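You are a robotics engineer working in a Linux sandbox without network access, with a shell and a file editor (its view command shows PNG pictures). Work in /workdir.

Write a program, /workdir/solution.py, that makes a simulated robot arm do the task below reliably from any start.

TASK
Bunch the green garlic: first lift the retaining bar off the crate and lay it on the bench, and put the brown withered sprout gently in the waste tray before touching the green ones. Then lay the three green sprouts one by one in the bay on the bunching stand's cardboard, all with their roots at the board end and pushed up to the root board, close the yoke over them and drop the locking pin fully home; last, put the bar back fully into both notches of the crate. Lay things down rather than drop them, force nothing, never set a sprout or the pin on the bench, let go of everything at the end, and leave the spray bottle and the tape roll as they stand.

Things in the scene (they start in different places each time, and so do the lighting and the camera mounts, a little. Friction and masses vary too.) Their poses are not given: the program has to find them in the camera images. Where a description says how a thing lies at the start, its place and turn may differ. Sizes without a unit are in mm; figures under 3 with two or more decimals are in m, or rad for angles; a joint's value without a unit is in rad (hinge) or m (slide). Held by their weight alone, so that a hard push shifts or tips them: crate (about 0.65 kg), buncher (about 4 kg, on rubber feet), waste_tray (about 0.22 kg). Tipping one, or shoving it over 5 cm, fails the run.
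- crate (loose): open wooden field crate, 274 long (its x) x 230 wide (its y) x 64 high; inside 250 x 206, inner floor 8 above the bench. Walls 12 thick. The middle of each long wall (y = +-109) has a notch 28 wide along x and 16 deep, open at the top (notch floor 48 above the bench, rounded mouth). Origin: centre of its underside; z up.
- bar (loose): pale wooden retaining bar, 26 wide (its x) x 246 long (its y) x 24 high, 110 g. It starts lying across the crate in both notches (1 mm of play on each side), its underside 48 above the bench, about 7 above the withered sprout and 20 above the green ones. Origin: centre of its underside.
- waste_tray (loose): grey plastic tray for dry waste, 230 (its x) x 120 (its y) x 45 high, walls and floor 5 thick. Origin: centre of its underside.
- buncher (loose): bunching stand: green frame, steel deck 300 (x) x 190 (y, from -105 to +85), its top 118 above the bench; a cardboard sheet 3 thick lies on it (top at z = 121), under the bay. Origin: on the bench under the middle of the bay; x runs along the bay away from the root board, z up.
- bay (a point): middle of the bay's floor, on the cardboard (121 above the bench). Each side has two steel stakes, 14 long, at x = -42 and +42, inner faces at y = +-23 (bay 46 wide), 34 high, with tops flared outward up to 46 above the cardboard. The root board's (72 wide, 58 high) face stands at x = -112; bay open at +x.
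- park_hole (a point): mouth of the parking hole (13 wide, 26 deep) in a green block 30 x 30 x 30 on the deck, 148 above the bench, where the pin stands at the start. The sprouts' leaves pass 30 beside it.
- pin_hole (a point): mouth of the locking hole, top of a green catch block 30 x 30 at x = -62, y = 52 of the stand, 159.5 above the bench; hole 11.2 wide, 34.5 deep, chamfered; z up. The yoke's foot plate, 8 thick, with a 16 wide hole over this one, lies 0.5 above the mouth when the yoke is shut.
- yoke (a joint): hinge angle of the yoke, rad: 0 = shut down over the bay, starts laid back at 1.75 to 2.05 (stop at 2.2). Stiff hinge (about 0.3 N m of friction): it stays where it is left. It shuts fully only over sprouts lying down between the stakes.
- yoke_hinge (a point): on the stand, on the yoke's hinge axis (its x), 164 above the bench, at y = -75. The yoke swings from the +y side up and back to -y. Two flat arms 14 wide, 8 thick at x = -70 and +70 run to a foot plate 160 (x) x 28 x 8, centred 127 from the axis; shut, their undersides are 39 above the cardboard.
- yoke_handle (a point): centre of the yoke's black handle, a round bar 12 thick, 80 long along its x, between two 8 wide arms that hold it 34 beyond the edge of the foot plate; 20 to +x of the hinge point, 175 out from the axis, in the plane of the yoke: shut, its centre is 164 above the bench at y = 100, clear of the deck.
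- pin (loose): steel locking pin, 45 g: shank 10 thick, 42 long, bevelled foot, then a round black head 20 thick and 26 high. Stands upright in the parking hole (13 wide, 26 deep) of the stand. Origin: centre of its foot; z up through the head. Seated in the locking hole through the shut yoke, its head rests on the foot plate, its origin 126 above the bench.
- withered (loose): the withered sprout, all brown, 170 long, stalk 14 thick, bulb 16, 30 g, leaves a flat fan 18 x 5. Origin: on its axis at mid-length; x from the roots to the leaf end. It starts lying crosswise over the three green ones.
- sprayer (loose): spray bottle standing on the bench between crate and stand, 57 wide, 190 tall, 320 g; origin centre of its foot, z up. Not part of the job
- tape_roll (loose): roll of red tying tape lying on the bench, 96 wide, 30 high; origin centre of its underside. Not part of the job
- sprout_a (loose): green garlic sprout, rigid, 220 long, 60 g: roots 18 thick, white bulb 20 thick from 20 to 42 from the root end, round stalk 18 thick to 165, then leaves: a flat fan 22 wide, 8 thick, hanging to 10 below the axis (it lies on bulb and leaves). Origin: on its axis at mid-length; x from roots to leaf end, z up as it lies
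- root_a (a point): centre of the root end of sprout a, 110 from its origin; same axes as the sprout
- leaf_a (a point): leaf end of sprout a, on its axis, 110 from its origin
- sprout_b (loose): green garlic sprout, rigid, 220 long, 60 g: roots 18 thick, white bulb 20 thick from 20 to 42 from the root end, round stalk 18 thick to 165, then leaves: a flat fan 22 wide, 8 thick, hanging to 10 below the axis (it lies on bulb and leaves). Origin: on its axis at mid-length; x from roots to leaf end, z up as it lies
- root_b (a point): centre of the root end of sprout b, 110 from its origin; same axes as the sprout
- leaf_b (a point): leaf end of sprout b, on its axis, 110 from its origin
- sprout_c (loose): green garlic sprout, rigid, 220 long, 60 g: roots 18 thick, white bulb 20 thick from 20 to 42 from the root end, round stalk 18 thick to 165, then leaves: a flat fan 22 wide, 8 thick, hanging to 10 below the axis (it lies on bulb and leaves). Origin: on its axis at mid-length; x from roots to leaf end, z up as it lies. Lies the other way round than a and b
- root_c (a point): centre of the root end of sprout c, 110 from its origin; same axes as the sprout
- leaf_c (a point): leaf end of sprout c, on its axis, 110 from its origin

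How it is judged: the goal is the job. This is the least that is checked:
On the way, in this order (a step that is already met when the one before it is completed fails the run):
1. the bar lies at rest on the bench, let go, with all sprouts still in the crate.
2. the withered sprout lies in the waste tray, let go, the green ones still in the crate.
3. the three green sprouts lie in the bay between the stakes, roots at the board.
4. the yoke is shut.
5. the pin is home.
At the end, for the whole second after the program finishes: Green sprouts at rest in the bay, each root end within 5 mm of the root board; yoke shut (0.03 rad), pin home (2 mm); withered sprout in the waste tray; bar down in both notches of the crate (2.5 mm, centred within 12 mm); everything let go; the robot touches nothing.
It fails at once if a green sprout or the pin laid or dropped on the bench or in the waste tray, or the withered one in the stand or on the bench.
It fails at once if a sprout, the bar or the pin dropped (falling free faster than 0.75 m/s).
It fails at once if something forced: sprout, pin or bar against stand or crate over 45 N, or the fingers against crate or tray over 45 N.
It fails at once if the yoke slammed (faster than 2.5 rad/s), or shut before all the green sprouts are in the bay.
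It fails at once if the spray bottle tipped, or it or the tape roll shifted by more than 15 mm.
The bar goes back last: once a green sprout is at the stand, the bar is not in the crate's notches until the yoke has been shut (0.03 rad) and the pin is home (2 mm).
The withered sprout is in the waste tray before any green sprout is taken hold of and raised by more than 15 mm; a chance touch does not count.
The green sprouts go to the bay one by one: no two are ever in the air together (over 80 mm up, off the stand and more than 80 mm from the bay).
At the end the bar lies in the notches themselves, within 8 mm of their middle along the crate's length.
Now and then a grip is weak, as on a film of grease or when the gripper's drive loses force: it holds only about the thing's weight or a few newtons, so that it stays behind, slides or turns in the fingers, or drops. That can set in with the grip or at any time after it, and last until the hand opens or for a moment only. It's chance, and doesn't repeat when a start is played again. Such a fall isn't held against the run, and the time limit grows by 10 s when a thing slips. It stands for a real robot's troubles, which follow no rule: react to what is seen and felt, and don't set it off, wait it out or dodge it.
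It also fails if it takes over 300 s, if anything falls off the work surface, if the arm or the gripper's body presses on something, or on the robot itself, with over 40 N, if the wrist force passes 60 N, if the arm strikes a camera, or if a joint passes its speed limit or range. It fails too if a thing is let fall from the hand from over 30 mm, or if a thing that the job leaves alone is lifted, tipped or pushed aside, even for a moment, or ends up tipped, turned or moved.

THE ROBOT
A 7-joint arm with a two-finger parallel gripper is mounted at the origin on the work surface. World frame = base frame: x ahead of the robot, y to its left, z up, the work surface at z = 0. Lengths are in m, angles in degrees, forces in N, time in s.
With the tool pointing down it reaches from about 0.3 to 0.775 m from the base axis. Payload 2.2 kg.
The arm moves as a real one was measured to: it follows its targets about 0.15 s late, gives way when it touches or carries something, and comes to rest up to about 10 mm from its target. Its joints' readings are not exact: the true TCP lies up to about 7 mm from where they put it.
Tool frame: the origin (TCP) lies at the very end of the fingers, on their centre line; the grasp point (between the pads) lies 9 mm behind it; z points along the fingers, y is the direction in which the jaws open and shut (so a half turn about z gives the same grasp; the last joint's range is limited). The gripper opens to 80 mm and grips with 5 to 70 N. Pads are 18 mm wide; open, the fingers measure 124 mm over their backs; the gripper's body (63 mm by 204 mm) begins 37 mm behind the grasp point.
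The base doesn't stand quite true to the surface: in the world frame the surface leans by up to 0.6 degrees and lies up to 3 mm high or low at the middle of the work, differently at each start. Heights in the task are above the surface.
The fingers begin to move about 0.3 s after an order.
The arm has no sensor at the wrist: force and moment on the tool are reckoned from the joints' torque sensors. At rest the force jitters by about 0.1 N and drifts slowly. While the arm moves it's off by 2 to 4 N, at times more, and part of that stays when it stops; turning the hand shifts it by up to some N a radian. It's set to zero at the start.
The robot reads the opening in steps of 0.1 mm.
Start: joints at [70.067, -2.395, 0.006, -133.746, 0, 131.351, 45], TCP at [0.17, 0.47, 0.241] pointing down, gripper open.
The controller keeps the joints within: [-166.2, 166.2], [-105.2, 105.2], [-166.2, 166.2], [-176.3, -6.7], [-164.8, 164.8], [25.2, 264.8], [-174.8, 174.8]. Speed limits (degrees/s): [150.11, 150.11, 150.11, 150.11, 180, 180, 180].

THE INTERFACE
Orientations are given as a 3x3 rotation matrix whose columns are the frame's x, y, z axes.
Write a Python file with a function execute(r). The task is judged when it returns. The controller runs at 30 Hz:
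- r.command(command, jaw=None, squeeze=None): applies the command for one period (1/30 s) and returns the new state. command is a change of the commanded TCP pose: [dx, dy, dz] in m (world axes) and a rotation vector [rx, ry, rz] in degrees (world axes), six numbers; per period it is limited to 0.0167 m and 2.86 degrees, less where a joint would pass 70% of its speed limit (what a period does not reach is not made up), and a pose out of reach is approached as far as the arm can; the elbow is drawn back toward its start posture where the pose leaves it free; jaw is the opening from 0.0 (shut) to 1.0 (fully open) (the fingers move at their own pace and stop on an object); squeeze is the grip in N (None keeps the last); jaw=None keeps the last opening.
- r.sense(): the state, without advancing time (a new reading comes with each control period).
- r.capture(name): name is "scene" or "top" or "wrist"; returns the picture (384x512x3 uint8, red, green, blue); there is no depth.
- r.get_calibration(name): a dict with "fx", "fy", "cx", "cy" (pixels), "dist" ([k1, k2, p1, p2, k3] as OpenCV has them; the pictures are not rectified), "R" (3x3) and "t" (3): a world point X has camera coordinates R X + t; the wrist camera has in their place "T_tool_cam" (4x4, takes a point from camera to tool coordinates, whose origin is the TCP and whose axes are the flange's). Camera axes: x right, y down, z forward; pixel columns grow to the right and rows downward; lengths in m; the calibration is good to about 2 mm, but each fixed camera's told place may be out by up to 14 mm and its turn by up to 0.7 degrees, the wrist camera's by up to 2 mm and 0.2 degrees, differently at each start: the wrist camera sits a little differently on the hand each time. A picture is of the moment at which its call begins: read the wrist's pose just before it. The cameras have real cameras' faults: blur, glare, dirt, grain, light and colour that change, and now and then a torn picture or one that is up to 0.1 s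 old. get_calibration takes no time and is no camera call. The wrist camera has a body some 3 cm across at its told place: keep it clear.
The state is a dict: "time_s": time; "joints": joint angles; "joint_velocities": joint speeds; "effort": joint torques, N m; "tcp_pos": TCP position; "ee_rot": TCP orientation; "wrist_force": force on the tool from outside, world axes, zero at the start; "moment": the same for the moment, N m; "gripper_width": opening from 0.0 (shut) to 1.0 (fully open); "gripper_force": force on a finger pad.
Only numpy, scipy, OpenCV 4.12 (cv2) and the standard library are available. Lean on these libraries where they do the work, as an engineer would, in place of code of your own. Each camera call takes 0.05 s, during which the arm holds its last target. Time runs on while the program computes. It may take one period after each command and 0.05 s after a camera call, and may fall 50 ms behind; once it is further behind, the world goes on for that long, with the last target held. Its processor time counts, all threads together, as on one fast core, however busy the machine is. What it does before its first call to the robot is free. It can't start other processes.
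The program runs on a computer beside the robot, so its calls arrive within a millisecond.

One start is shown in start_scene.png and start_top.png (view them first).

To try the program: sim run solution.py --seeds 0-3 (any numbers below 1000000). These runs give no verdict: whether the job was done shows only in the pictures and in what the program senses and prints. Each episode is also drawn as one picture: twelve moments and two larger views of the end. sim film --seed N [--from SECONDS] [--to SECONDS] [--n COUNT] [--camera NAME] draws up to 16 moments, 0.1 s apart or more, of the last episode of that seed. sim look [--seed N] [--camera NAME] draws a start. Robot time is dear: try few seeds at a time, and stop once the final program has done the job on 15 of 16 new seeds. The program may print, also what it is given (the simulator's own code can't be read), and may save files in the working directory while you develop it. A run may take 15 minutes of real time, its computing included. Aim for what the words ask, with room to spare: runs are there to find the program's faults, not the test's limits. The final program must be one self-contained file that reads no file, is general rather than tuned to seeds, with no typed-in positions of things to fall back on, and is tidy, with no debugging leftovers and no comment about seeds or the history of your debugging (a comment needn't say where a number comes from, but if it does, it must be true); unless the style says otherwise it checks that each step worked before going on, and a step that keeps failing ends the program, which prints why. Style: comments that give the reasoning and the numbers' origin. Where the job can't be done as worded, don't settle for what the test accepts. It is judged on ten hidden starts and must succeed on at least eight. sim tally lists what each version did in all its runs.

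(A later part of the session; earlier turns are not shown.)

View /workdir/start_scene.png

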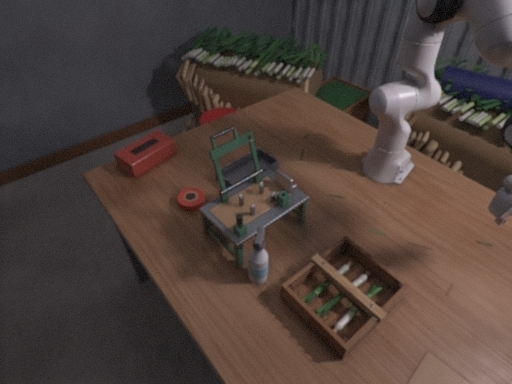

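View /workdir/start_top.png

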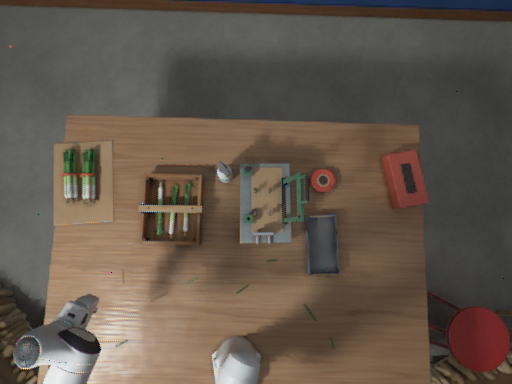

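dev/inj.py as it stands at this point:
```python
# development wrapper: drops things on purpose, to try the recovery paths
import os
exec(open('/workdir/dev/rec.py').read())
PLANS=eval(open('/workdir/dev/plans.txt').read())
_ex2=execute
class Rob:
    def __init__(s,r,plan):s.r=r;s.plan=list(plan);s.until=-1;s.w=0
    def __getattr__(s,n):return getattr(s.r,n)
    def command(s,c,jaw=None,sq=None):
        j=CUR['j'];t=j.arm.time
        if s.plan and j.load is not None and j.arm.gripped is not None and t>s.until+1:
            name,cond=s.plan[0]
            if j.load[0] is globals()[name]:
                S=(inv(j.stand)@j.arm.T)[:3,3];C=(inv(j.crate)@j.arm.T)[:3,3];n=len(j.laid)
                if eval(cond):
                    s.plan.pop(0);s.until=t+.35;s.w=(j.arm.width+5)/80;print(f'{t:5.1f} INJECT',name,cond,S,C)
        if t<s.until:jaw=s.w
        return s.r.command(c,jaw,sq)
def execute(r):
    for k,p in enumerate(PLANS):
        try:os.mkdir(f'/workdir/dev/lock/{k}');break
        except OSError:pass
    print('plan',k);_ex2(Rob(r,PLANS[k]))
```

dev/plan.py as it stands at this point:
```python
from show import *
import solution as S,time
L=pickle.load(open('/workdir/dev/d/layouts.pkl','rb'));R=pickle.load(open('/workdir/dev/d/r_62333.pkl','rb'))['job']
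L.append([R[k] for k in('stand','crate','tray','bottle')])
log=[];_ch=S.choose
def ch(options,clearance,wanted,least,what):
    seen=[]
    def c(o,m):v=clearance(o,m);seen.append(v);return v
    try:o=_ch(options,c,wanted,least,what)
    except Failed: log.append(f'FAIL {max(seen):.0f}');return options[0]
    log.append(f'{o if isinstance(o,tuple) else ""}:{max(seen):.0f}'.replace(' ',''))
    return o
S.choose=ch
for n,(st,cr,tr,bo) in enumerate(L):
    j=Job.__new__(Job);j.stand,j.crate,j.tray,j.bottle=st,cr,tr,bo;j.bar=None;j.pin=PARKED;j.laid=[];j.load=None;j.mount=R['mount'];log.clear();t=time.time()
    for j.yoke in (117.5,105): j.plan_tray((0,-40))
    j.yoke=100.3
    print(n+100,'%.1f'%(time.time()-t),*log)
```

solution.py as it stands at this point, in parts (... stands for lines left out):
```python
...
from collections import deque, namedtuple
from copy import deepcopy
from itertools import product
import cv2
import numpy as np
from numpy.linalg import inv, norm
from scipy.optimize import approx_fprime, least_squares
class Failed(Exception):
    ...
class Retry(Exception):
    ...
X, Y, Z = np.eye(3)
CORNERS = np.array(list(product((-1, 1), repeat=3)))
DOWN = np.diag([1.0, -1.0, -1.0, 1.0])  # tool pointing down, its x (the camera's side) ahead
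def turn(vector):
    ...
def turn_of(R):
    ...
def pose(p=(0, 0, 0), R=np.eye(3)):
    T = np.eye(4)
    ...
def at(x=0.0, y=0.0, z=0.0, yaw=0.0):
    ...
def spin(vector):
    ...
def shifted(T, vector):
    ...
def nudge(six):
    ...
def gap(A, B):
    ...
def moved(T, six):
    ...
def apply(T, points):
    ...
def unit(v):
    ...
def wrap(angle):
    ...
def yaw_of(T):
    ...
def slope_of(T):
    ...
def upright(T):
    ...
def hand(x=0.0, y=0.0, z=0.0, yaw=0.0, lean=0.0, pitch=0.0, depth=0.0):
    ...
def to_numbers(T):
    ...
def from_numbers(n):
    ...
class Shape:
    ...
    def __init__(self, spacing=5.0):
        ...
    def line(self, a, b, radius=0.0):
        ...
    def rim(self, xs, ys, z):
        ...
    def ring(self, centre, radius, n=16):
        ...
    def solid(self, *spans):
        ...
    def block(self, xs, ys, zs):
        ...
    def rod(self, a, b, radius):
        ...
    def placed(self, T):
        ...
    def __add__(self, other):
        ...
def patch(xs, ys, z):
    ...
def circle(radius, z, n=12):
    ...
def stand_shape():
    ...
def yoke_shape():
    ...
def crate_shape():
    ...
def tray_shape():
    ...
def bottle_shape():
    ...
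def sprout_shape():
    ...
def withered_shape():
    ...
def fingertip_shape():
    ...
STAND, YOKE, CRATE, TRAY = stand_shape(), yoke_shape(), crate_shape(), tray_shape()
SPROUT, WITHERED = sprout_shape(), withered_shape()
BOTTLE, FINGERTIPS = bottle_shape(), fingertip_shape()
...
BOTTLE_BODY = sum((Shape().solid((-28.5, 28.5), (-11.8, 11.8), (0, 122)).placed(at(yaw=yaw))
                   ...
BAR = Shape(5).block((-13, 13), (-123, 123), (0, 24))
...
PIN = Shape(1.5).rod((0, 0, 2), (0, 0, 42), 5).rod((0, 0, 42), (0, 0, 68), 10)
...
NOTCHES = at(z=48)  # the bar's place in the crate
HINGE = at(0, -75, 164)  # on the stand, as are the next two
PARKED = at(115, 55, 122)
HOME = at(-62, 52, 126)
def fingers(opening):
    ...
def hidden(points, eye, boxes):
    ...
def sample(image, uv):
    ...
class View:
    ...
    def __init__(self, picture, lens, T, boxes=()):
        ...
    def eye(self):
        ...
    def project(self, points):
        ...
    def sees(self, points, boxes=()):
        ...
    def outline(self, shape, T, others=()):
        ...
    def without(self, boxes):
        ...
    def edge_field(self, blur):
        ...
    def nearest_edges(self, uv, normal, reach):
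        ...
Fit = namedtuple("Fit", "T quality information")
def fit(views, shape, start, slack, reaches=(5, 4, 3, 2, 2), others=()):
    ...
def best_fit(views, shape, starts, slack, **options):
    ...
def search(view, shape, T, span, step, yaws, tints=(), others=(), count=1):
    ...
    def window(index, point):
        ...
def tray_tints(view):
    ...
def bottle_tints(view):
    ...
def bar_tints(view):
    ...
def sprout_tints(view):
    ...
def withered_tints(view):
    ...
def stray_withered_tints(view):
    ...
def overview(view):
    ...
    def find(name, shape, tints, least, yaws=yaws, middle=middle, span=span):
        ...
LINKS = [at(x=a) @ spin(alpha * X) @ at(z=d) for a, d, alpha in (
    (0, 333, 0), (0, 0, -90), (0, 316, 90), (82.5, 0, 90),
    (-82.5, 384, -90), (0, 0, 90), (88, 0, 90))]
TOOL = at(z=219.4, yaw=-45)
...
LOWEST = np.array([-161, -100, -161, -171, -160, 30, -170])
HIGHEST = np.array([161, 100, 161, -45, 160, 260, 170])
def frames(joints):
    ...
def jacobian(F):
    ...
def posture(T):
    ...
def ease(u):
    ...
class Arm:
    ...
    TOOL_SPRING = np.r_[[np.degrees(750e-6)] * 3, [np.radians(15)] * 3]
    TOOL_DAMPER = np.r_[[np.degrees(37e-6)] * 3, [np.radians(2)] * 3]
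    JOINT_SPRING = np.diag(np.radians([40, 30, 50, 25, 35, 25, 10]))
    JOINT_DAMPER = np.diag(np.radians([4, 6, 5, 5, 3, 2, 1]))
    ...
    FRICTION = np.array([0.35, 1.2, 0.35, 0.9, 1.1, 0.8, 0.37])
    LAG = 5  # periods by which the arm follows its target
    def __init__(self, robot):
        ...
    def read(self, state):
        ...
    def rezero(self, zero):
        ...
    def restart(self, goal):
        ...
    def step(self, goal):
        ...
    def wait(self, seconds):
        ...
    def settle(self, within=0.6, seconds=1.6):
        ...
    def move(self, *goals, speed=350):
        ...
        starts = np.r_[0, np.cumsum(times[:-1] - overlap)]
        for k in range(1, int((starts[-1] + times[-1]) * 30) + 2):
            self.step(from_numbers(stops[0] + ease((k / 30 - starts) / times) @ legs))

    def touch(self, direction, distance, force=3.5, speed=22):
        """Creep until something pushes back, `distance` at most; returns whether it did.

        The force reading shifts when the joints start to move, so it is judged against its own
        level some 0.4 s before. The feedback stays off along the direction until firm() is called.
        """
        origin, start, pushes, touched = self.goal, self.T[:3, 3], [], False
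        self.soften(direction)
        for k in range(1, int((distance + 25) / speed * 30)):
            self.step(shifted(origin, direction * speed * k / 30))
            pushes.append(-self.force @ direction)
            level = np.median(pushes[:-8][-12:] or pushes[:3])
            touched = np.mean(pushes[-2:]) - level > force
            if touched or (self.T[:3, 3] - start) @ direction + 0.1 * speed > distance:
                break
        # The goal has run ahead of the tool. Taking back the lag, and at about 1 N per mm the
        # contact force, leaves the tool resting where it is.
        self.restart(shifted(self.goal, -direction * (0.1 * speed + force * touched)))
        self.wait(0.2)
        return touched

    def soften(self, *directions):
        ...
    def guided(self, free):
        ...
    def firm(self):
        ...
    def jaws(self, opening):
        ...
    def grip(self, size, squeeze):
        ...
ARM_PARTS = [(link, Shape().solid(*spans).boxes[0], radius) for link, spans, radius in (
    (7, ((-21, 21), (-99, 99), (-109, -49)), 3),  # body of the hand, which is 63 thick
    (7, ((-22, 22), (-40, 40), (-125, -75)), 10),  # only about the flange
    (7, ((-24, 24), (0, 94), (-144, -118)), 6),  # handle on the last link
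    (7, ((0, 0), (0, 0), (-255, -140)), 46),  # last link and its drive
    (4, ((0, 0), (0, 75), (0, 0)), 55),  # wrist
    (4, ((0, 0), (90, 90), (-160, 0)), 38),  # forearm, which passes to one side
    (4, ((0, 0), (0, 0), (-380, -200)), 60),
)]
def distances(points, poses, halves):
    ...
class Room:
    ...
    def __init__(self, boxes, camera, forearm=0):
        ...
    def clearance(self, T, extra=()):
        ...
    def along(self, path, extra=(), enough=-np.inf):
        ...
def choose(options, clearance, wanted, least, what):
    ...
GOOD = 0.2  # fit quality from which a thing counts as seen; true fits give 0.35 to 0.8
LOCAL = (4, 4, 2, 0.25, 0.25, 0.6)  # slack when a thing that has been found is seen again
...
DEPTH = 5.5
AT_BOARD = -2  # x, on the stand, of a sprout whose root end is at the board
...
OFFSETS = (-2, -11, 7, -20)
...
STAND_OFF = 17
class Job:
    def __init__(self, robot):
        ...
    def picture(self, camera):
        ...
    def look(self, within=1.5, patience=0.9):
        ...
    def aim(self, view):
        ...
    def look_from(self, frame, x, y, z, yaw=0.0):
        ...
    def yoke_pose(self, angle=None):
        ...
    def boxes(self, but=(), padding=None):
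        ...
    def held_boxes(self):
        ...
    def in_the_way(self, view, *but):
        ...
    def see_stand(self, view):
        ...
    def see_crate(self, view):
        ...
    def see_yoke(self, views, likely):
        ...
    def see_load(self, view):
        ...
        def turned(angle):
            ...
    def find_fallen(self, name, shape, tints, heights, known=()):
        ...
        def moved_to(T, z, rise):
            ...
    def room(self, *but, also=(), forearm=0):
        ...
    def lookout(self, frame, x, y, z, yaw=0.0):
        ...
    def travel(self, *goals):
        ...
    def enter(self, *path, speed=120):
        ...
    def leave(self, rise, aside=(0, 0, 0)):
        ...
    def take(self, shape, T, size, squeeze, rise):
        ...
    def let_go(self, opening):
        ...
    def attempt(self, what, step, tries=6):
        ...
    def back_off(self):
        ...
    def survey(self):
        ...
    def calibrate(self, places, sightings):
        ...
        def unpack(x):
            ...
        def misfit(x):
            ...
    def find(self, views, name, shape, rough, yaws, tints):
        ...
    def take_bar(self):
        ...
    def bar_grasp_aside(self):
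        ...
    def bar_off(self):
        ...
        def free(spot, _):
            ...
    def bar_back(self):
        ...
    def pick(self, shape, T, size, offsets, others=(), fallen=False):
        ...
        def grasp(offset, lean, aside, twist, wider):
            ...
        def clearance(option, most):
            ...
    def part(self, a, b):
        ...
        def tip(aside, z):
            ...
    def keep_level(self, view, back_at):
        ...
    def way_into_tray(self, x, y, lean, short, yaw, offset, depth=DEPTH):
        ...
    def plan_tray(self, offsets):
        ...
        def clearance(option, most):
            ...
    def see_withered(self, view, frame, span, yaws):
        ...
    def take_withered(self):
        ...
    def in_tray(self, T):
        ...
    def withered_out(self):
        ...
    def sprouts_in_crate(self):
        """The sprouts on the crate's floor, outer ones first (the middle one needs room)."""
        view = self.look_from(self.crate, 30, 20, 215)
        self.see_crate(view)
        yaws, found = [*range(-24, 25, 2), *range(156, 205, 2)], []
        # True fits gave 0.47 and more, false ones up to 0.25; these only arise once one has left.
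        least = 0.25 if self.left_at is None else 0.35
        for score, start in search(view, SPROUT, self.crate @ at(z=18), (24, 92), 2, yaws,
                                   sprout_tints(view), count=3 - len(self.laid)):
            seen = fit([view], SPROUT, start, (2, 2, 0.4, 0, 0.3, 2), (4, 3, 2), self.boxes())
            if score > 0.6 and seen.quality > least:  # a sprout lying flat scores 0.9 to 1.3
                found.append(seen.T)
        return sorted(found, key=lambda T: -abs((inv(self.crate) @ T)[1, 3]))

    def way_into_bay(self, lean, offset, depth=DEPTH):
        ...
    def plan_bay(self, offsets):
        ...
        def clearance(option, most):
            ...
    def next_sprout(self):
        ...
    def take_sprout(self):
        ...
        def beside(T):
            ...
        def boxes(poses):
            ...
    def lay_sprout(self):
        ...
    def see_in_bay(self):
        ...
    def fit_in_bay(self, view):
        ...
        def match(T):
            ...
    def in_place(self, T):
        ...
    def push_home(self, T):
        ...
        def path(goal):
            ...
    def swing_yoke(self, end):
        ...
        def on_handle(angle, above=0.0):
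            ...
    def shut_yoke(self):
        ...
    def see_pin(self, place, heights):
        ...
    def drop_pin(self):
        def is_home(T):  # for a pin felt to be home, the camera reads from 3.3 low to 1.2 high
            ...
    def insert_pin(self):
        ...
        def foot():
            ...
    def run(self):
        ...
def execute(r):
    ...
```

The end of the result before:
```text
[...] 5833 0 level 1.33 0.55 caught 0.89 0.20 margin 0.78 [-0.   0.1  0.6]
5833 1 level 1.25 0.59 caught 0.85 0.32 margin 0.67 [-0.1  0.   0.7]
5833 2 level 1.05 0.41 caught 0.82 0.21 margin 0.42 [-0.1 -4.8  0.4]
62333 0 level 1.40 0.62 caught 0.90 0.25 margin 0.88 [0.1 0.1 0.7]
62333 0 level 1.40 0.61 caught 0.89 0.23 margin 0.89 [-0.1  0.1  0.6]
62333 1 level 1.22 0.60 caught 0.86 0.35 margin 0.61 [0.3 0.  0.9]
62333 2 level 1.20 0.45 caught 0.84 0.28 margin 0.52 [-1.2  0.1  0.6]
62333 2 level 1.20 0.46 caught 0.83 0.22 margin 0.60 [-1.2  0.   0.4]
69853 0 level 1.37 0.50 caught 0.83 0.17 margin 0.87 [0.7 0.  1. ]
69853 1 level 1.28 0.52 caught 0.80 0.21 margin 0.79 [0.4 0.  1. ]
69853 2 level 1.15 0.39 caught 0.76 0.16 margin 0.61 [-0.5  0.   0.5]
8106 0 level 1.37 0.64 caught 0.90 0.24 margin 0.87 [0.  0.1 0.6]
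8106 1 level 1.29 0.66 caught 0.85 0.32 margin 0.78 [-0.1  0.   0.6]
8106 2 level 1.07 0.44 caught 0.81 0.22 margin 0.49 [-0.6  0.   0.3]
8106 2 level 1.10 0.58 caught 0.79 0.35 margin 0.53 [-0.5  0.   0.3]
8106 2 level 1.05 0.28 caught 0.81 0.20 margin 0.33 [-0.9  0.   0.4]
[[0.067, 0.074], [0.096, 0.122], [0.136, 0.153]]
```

```bash
cd /workdir && python3 - <<'E'
exec(open('dev/ed.py').read())
rep("        # True fits gave 0.47 and more, false ones up to 0.25; these only arise once one has left.","        # True fits give over 0.4, false ones up to 0.25; these only arise once one has left.")
save()
E
cat > dev/inj2.py <<'E'
# development wrapper: hangs a root on the board on purpose, and raises the yoke first
import os
exec(open('/workdir/dev/rec.py').read())
_ex2=execute;ST={}
_lay=Job.lay_sprout
def lay(s):
    global STAND_OFF
    if len(s.laid)==ST['n'] and not ST.get('done'):
        ST['done']=1;STAND_OFF=-5;print('INJECT root over board')
    try:_lay(s)
    finally:STAND_OFF=17
Job.lay_sprout=lay
_tw=Job.take_withered
def tw(s):
    if ST['n']==1 and not ST.get('y'):ST['y']=1;print('yoke',s.yoke);s.swing_yoke(103);print('raised')
    _tw(s)
Job.take_withered=tw
def execute(r):
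    try:os.mkdir('/workdir/dev/lock/0');ST['n']=2
    except OSError:ST['n']=1
    _ex2(r)
E
rm -rf dev/lock; mkdir dev/lock; sim run dev/inj2.py --seeds 304,306
```

```text
seed 304: ran (229.22 s, 11.32 s of it while the program computed)
  peaks (forces smoothed over 0.04 s; joint_speed as a share of its limit): {'wrist_N': 17.33, 'joint_speed': 0.47}
  printed:
     32.6 s  done: lay the bar on the bench (felt and seen)
     63.5 s  done: put the withered sprout in the tray (at -12, -14 mm from its middle)
     96.1 s  done: lay the first green sprout in the bay (root 0.0 mm from the board, -13 mm off the middle)
    105.9 s  trouble, trying to lay the second green sprout in the bay: the grip went weak
    127.4 s  done: lay the second green sprout in the bay (root 0.9 mm from the board, +8 mm off the middle)
    INJECT root over board
    144.1 s  trouble, trying to lay the third green sprout in the bay: the hand ran into something
    154.8 s  trouble, trying to lay the third green sprout in the bay: the sprout turned in the fingers
    176.7 s  done: lay the third green sprout in the bay (root -0.2 mm from the board, +1 mm off the middle)
    192.4 s  done: shut the yoke (-0.5 degrees)
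    208.0 s  done: put the pin home (felt at -0.2 mm, seen at -1.4 mm)
    227.1 s  done: put the bar back (+0.6 mm off centre)
    rec 5833 zero [ 0.    0.26 -0.58 -0.04  1.02 -0.05  1.53] stand moved [ 0.69  0.46  0.86 -0.02 -0.2   0.17] crate moved [ 0.32  5.16  1.66 -0.61 -0.22  0.12]
    peaks [(88.7, np.float64(15.5), 'settle'), (142.9, np.float64(18.6), 'settle'), (144.2, np.float64(18.8), 'move')]
seed 306: ran (225.55 s, 11.58 s of it while the program computed)
  peaks (forces smoothed over 0.04 s; joint_speed as a share of its limit): {'wrist_N': 21.01, 'joint_speed': 0.48}
  printed:
     32.6 s  done: lay the bar on the bench (felt and seen)
    yoke 106.71221990296462
    raised
     77.3 s  done: put the withered sprout in the tray (at +1, -1 mm from its middle)
    103.9 s  done: lay the first green sprout in the bay (root 0.2 mm from the board, -13 mm off the middle)
    110.7 s  trouble, trying to lay the second green sprout in the bay: the hand was stopped short of the sprout
    INJECT root over board
    126.1 s  trouble, trying to lay the second green sprout in the bay: the hand ran into something
    146.2 s  done: lay the second green sprout in the bay (root 0.1 mm from the board, +11 mm off the middle)
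    173.6 s  done: lay the third green sprout in the bay (root 0.1 mm from the board, +0 mm off the middle)
    188.3 s  done: shut the yoke (-0.3 degrees)
    204.2 s  done: put the pin home (felt at +0.3 mm, seen at -1.6 mm)
    223.4 s  done: put the bar back (-0.6 mm off centre)
    rec 13845 zero [ 0.   -0.16 -1.05 -1.18  1.51  0.72  0.98] stand moved [-2.11  0.03  1.15  0.01 -0.16 -0.09] crate moved [-1.19 -0.56  0.85 -0.13 -0.23  0.03]
    peaks [(72.9, np.float64(17.0), 'touch'), (126.1, np.float64(22.0), 'settle'), (155.3, np.float64(12.2), 'wait')]
seed 304 drawn, picture: /workdir/pics/film_48_304.png
seed 306 drawn, picture: /workdir/pics/film_48_306.png
2 run
```

```bash
cd /workdir/dev && python3 show.py 5833 t | cut -c1-170 | awk '$1>76 && $1<97' | grep -v search; python3 show.py 5833 c 86 93; cp ../m2.png ../m3.png; python3 show.py 13845 t | cut -c1-170 | awk '$1>66 && $1<119' | grep -E "touch|grip"; python3 show.py 13845 c 108.5 111.5; cd ..; sim film --seed 304 --from 87.4 --to 91 --n 12 --camera scene >/dev/null; sim film --seed 304 --from 87.4 --to 91 --n 12 --camera wrist
```

View /workdir/m3.png

View /workdir/m2.png

```text
  77.3 touch 1.4s (array([-0., -0., -1.]), np.float64(20.02008671973391)) False w=32.0 stand[-104.9  456.    12.4] crate[ 1.1 53.  12.1]
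  77.9 grip 0.6s (18, 30) None w=17.1 stand[-104.9  457.4   12.1] crate[ 1.3 54.3 11.8]
  79.6   fit see_load #15 q=0.55 d=[ 0.8 -0.  -0.9  0.  -1.5 -0.1] p=[526.1 280.3  99.2]
  79.6     choose lay a sprout in the bay n=4 room=-0.3/2 cpu=0.10 (7, np.float64(-2.11172886890904))
  79.6     choose move the arm n=1 room=35.6/15 cpu=0.03 2
  79.6     choose move the arm n=1 room=35.8/15 cpu=0.01 2
  79.6     choose move the arm n=1 room=35.2/15 cpu=0.00 2
  79.6     choose move the arm n=1 room=39.3/15 cpu=0.02 2
  87.2   fit see_load #16 q=0.50 d=[ 0.9  0.2 -0.6  0.  -2.   0.1] p=[ 588.1 -169.3  239.4]
  87.2   fit see_stand #16 q=0.68 d=[ 0.8  0.6  1.5 -0.1 -0.1  0.1] p=[ 570.1 -185.4    2.1]
  91.0 touch 1.9s (array([-1. ,  0.1,  0. ]), 25) True w=17.1 stand[ -5.4 -13.1 135.1] crate[  30.2 -425.9  133. ]
  92.3 touch 1.3s (array([-0., -0., -1.]), np.float64(17.0)) True w=17.1 stand[ -5.5 -13.7 123.4] crate[  30.  -426.4  121.4]
  94.3     choose move the arm n=1 room=44.7/15 cpu=0.00 2
  96.1   fit see_stand #17 q=0.55 d=[-0.8 -0.5 -0.2 -0.  -0.1 -0. ] p=[ 569.3 -185.8    1.9]
  96.1   fit match #17 q=0.54 d=[0.  0.7 0.3 0.  1.  0.4] p=[ 565.7 -198.5  133.2]
  96.1   fit match #17 q=0.20 d=[ 0.3  0.1 -0.3 -0.   0.2  1.2] p=[ 582.6 -198.5  157.2]
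  96.1     choose move the arm n=1 room=71.1/15 cpu=0.02 2
  73.1 touch 1.4s (array([-0., -0., -1.]), np.float64(19.698802765448242)) True w=13.1 stand[ -85.3 -299.8    7.6] crate[-140.5 -618.9    7.2]
  83.7     choose grip the sprout n=9 room=3.2/2 cpu=0.09 (-2, 9, 0, 0, 0)
  88.3 touch 1.3s (array([-0., -0., -1.]), np.float64(20.921328355087574)) True w=32.0 stand[-64.6 281.5  14.7] crate[ -4.8 -53.4  14.6]
  89.0 grip 0.6s (18, 30) None w=17.1 stand[-64.  282.3  14.9] crate[ -4.  -52.8  14.9]
  98.7 touch 1.4s (array([-1. ,  0.1,  0. ]), 25) True w=17.1 stand[ -4.2 -12.8 138.1] crate[  -5.9 -353.7  139. ]
 100.1 touch 1.4s (array([-0., -0., -1.]), np.float64(16.999999999999986)) True w=17.1 stand[ -3.9 -13.8 125.3] crate[  -5.9 -354.7  126.2]
 106.8     choose grip the sprout n=10 room=3.0/2 cpu=0.07 (-2, -9, 0, 0, 0)
 110.7 touch 0.9s (array([-0., -0., -1.]), np.float64(20.546276915520778)) True w=32.0 stand[-87.3 383.3  23.6] crate[-8.3 50.9 22.9]
 113.5     choose grip the sprout n=10 room=3.0/2 cpu=0.07 (-2, -9, 0, 0, 0)
 117.8 touch 1.4s (array([-0., -0., -1.]), np.float64(20.67725623535256)) False w=32.0 stand[-86.7 383.3  13.6] crate[-8.1 51.  12.7]
 118.4 grip 0.6s (18, 30) None w=17.1 stand[-85.9 383.   13.7] crate[-7.4 50.5 12.7]
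picture: /workdir/pics/part_12_304.png
```

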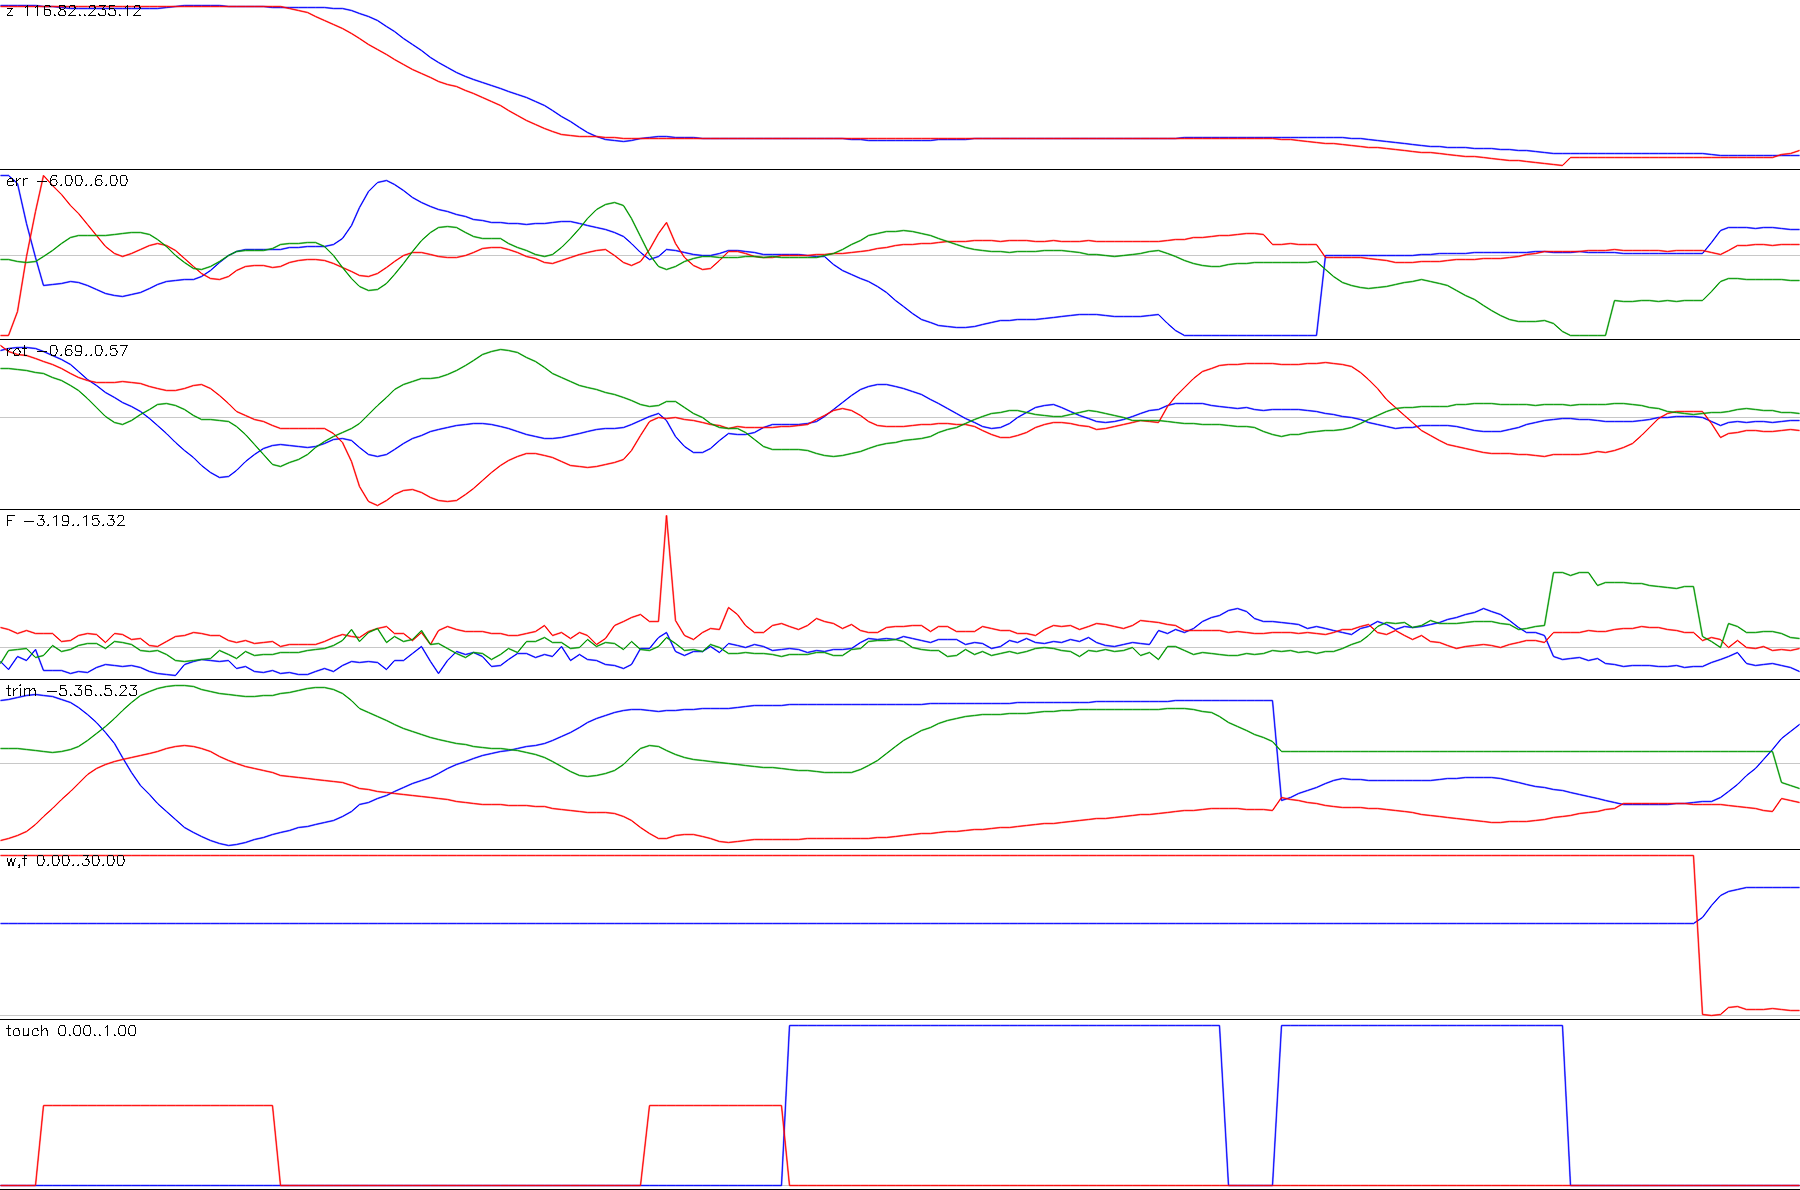

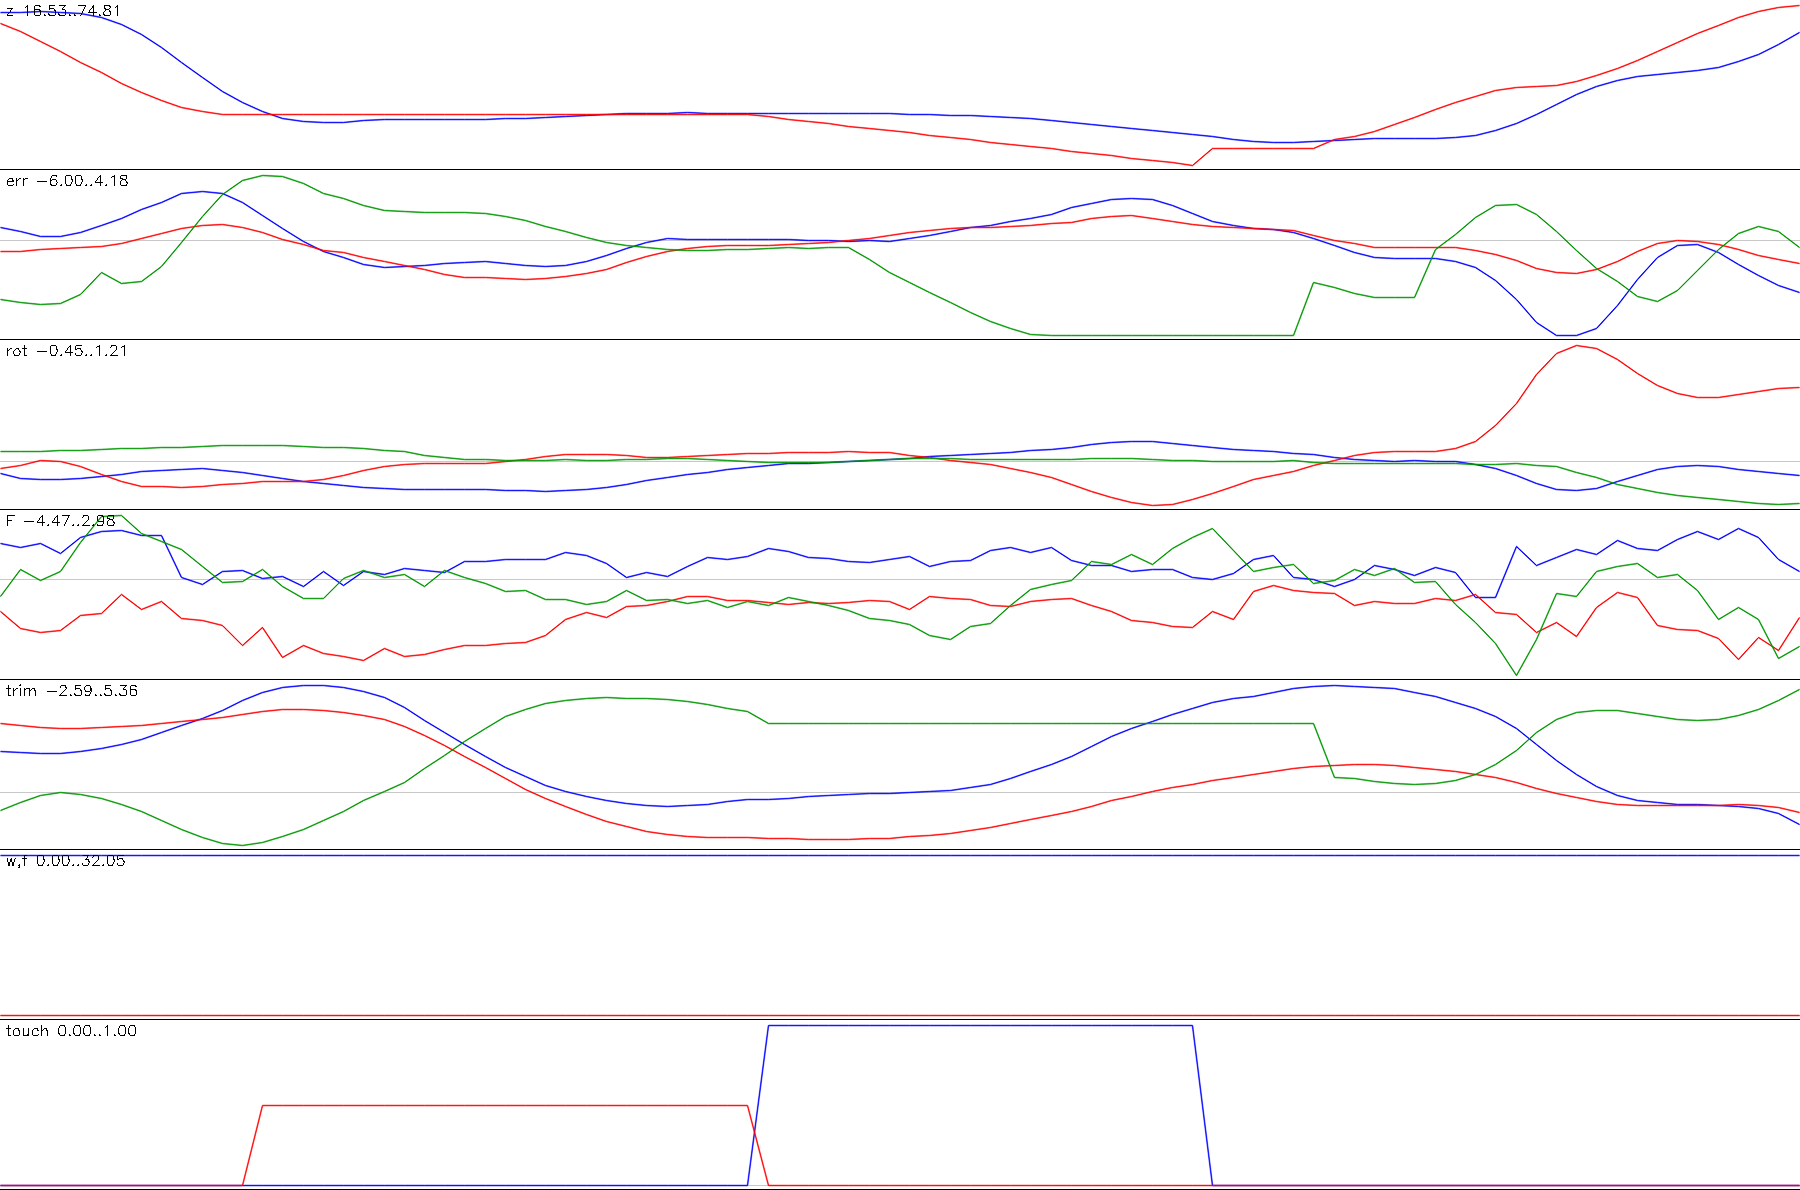

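```bash
cd /workdir && python3 - <<'E'
exec(open('dev/ed.py').read())
rep('''            touched = np.mean(pushes[-2:]) - level > force
''','''            rise, pace = np.mean(pushes[-2:]) - level, jacobian(self.links)[:3] @ self.speeds
            touched = rise > force and (pace @ direction < speed / 2 or rise > force + 4)
''')
between("        The force reading shifts when the joints start","        origin, start, pushes",'''        The force reading shifts by up to 4 N when the joints start to move. So it is judged
        against its own level some 0.4 s before, and a small rise counts only if the tool stalls.
        The feedback stays off along the direction until firm() is called.
        """
''')
save()
E
cd dev; sed -e 's/    for j.yoke in (117.5,105): j.plan_tray((0,-40))/    j.yoke=100.3\n    for S.STAND_OFF in (8,17):\n        for j.laid in ([],[at(-2,-13,131)],[at(-2,-13,131),at(-2,10,131)]): j.plan_bay(OFFSETS)/' plan.py > plan2.py; python3 plan2.py
```

```text
100 0.7 (16,-2):6 (18,-2):8 (12,-2):2 (16,-2):-2 (18,-2):4 (12,-2):2
101 0.8 (16,-2):6 (18,-2):8 (12,7):2 (16,-2):-2 (18,-2):4 (12,7):2
102 0.7 (16,-2):6 (18,-2):8 (12,-2):2 (16,-2):-2 (18,-2):4 (12,-2):2
103 0.7 (16,-2):6 (18,-2):8 (12,-2):2 (16,-2):-2 (18,-2):4 (12,-2):2
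104 1.0 (16,-2):4 (6,-2):5 (12,-2):2 (16,-2):-2 (6,-2):5 (12,-2):2
105 0.7 (16,-2):6 (18,-2):8 (12,7):2 (16,-2):-2 (18,-2):4 (12,-2):2
106 0.7 (16,-2):6 (18,-2):8 (12,-2):2 (16,-2):-2 (18,-2):4 (12,-2):2
107 0.7 (16,-2):6 (18,-2):8 (12,-2):2 (16,-2):-2 (18,-2):4 (12,-2):2
108 0.7 (16,-2):6 (18,-2):8 (12,-2):2 (16,-2):-2 (18,-2):4 (12,-2):2
109 0.7 (16,-2):6 (18,-2):8 (12,-2):2 (16,-2):-2 (18,-2):4 (12,-11):2
110 0.7 (16,-2):6 (18,-2):8 (12,-2):2 (16,-2):-2 (18,-2):4 (12,-2):2
111 0.7 (16,-2):6 (18,-2):8 (12,-2):2 (16,-2):-2 (18,-2):4 (12,-2):2
112 0.7 (16,-2):6 (18,-2):8 (12,-2):2 (16,-2):-2 (18,-2):4 (12,-2):2
113 0.7 (16,-2):6 (18,-2):8 (12,7):2 (16,-2):-2 (18,-2):4 (12,-2):2
114 0.6 (16,-2):6 (18,-2):8 (12,-2):2 (16,-2):-2 (18,-2):4 (12,-2):2
115 0.7 (16,-2):6 (18,-2):8 (12,-2):2 (16,-2):-2 (18,-2):4 (12,-2):2
116 0.7 (16,-2):6 (18,-2):8 (12,7):2 (16,-2):-2 (18,-2):4 (12,-2):2
117 0.6 (16,-2):6 (18,-2):8 (12,-2):2 (16,-2):-2 (18,-2):4 (12,-2):2
118 0.7 (16,-2):6 (18,-2):8 (12,-2):2 (16,-2):-2 (18,-2):4 (12,-2):2
119 0.7 (16,-2):6 (18,-2):8 (12,-2):2 (16,-2):-2 (18,-2):4 (12,-2):2
120 0.7 (16,-2):6 (18,-2):8 (12,7):2 (16,-2):-2 (18,-2):4 (12,-2):2
121 0.8 (16,-2):6 (18,-2):8 (12,7):2 (16,-2):-2 (18,-2):4 (12,7):2
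122 0.8 (16,-2):6 (14,-2):7 (12,-2):2 (16,-2):-2 (14,-2):4 (12,-2):2
123 0.7 (16,-2):6 (18,-2):8 (12,7):2 (16,-2):-2 (18,-2):4 (12,-2):2
124 0.7 (16,-2):6 (18,-2):8 (12,7):2 (16,-2):-2 (18,-2):4 (12,-2):2
125 0.8 (16,-2):6 (18,-2):8 (12,7):2 (16,-2):-2 (18,-2):4 (12,7):2
126 0.8 (16,-2):6 (18,-2):8 (12,7):2 (16,-2):-2 (18,-2):4 (12,7):2
127 0.8 (16,-2):6 (18,-2):8 (12,-11):2 (16,-2):-2 (18,-2):4 (12,7):2
128 0.7 (16,-2):6 (18,-2):8 (12,7):2 (16,-2):-2 (18,-2):4 (12,-2):2
129 0.7 (16,-2):6 (18,-2):8 (12,7):2 (16,-2):-2 (18,-2):4 (12,-2):2
130 0.7 (16,-2):6 (18,-2):8 (12,7):2 (16,-2):-2 (18,-2):4 (12,-2):2
131 0.7 (16,-2):6 (18,-2):8 (12,-2):2 (16,-2):-2 (18,-2):4 (12,-2):2
132 0.7 (16,-2):6 (18,-2):8 (12,-2):2 (16,-2):-2 (18,-2):4 (12,-2):2
133 0.8 (16,-2):6 (18,-2):8 (12,7):2 (16,-2):-2 (18,-2):4 (12,7):2
134 0.8 (16,-2):6 (18,-2):8 (12,7):2 (16,-2):-2 (18,-2):4 (12,7):2
135 0.7 (16,-2):6 (18,-2):8 (12,-2):2 (16,-2):-2 (18,-2):4 (12,-2):2
136 0.7 (16,-2):6 (18,-2):8 (12,-2):2 (16,-2):-2 (18,-2):4 (12,-2):2
137 0.7 (16,-2):6 (18,-2):8 (12,7):2 (16,-2):-2 (18,-2):4 (12,-2):2
138 0.7 (16,-2):6 (18,-2):8 (12,-2):2 (16,-2):-2 (18,-2):4 (12,-2):2
139 0.7 (16,-2):6 (18,-11):3 (12,-2):2 (16,-2):-2 (14,-2):4 (12,-2):2
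140 0.7 (16,-2):6 (18,-2):8 (12,-2):2 (16,-2):-2 (18,-2):4 (12,-2):2
141 0.7 (16,-2):6 (18,-2):8 (12,-2):2 (16,-2):-2 (18,-2):4 (12,-2):2
142 0.7 (16,-2):6 (18,-2):8 (12,-2):2 (16,-2):-2 (18,-2):4 (12,-2):2
143 0.6 (16,-2):6 (18,-2):8 (12,-2):2 (16,-2):-2 (18,-2):4 (12,-2):2
144 0.7 (16,-2):6 (18,-2):8 (12,-2):2 (16,-2):-2 (18,-2):4 (12,-2):2
145 0.7 (16,-2):6 (18,-2):8 (12,7):2 (16,-2):-2 (18,-2):4 (12,7):2
146 0.7 (16,-2):6 (18,-2):8 (12,-2):2 (16,-2):-2 (18,-2):4 (12,-2):2
147 0.7 (16,-2):6 (18,-2):8 (12,7):2 (16,-2):-2 (18,-2):4 (12,-2):2
148 0.7 (16,-2):6 (18,-2):8 (12,-2):2 (13,-2):-2 (18,-2):4 (12,-2):2
149 0.7 (16,-2):6 (18,-2):8 (12,-2):2 (16,-2):-2 (18,-2):4 (12,-2):2
150 0.7 (16,-2):6 (18,-2):8 (12,-2):2 (13,-2):-2 (18,-2):4 (12,-2):2
151 0.7 (16,-2):6 (18,-2):8 (12,7):2 (16,-2):-2 (18,-2):4 (12,7):2
152 0.7 (16,-2):6 (18,-2):8 (12,-2):2 (16,-2):-2 (18,-2):4 (12,-2):2
153 0.7 (16,-2):6 (18,-2):8 (12,-2):2 (16,-2):-2 (18,-2):4 (12,-2):2
154 0.6 (16,-2):6 (18,-2):8 (12,-2):2 (16,-2):-2 (18,-2):4 (12,-2):2
155 0.7 (16,-2):6 (18,-2):8 (12,-2):2 (16,-2):-2 (18,-2):4 (12,-2):2
156 0.7 (16,-2):6 (18,-2):8 (12,-2):2 (16,-2):-2 (18,-2):4 (12,-2):2
157 0.7 (16,-2):6 (18,-2):8 (12,-2):2 (16,-2):-2 (18,-2):4 (12,-2):2
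158 0.7 (16,-2):6 (18,-2):8 (12,7):2 (16,-2):-2 (18,-2):4 (12,7):2
159 0.7 (16,-2):6 (18,-2):8 (12,-2):2 (16,-2):-2 (18,-2):4 (12,-2):2
160 0.7 (16,-2):6 (18,-2):8 (12,-2):2 (16,-2):-2 (18,-2):4 (12,-2):2
```

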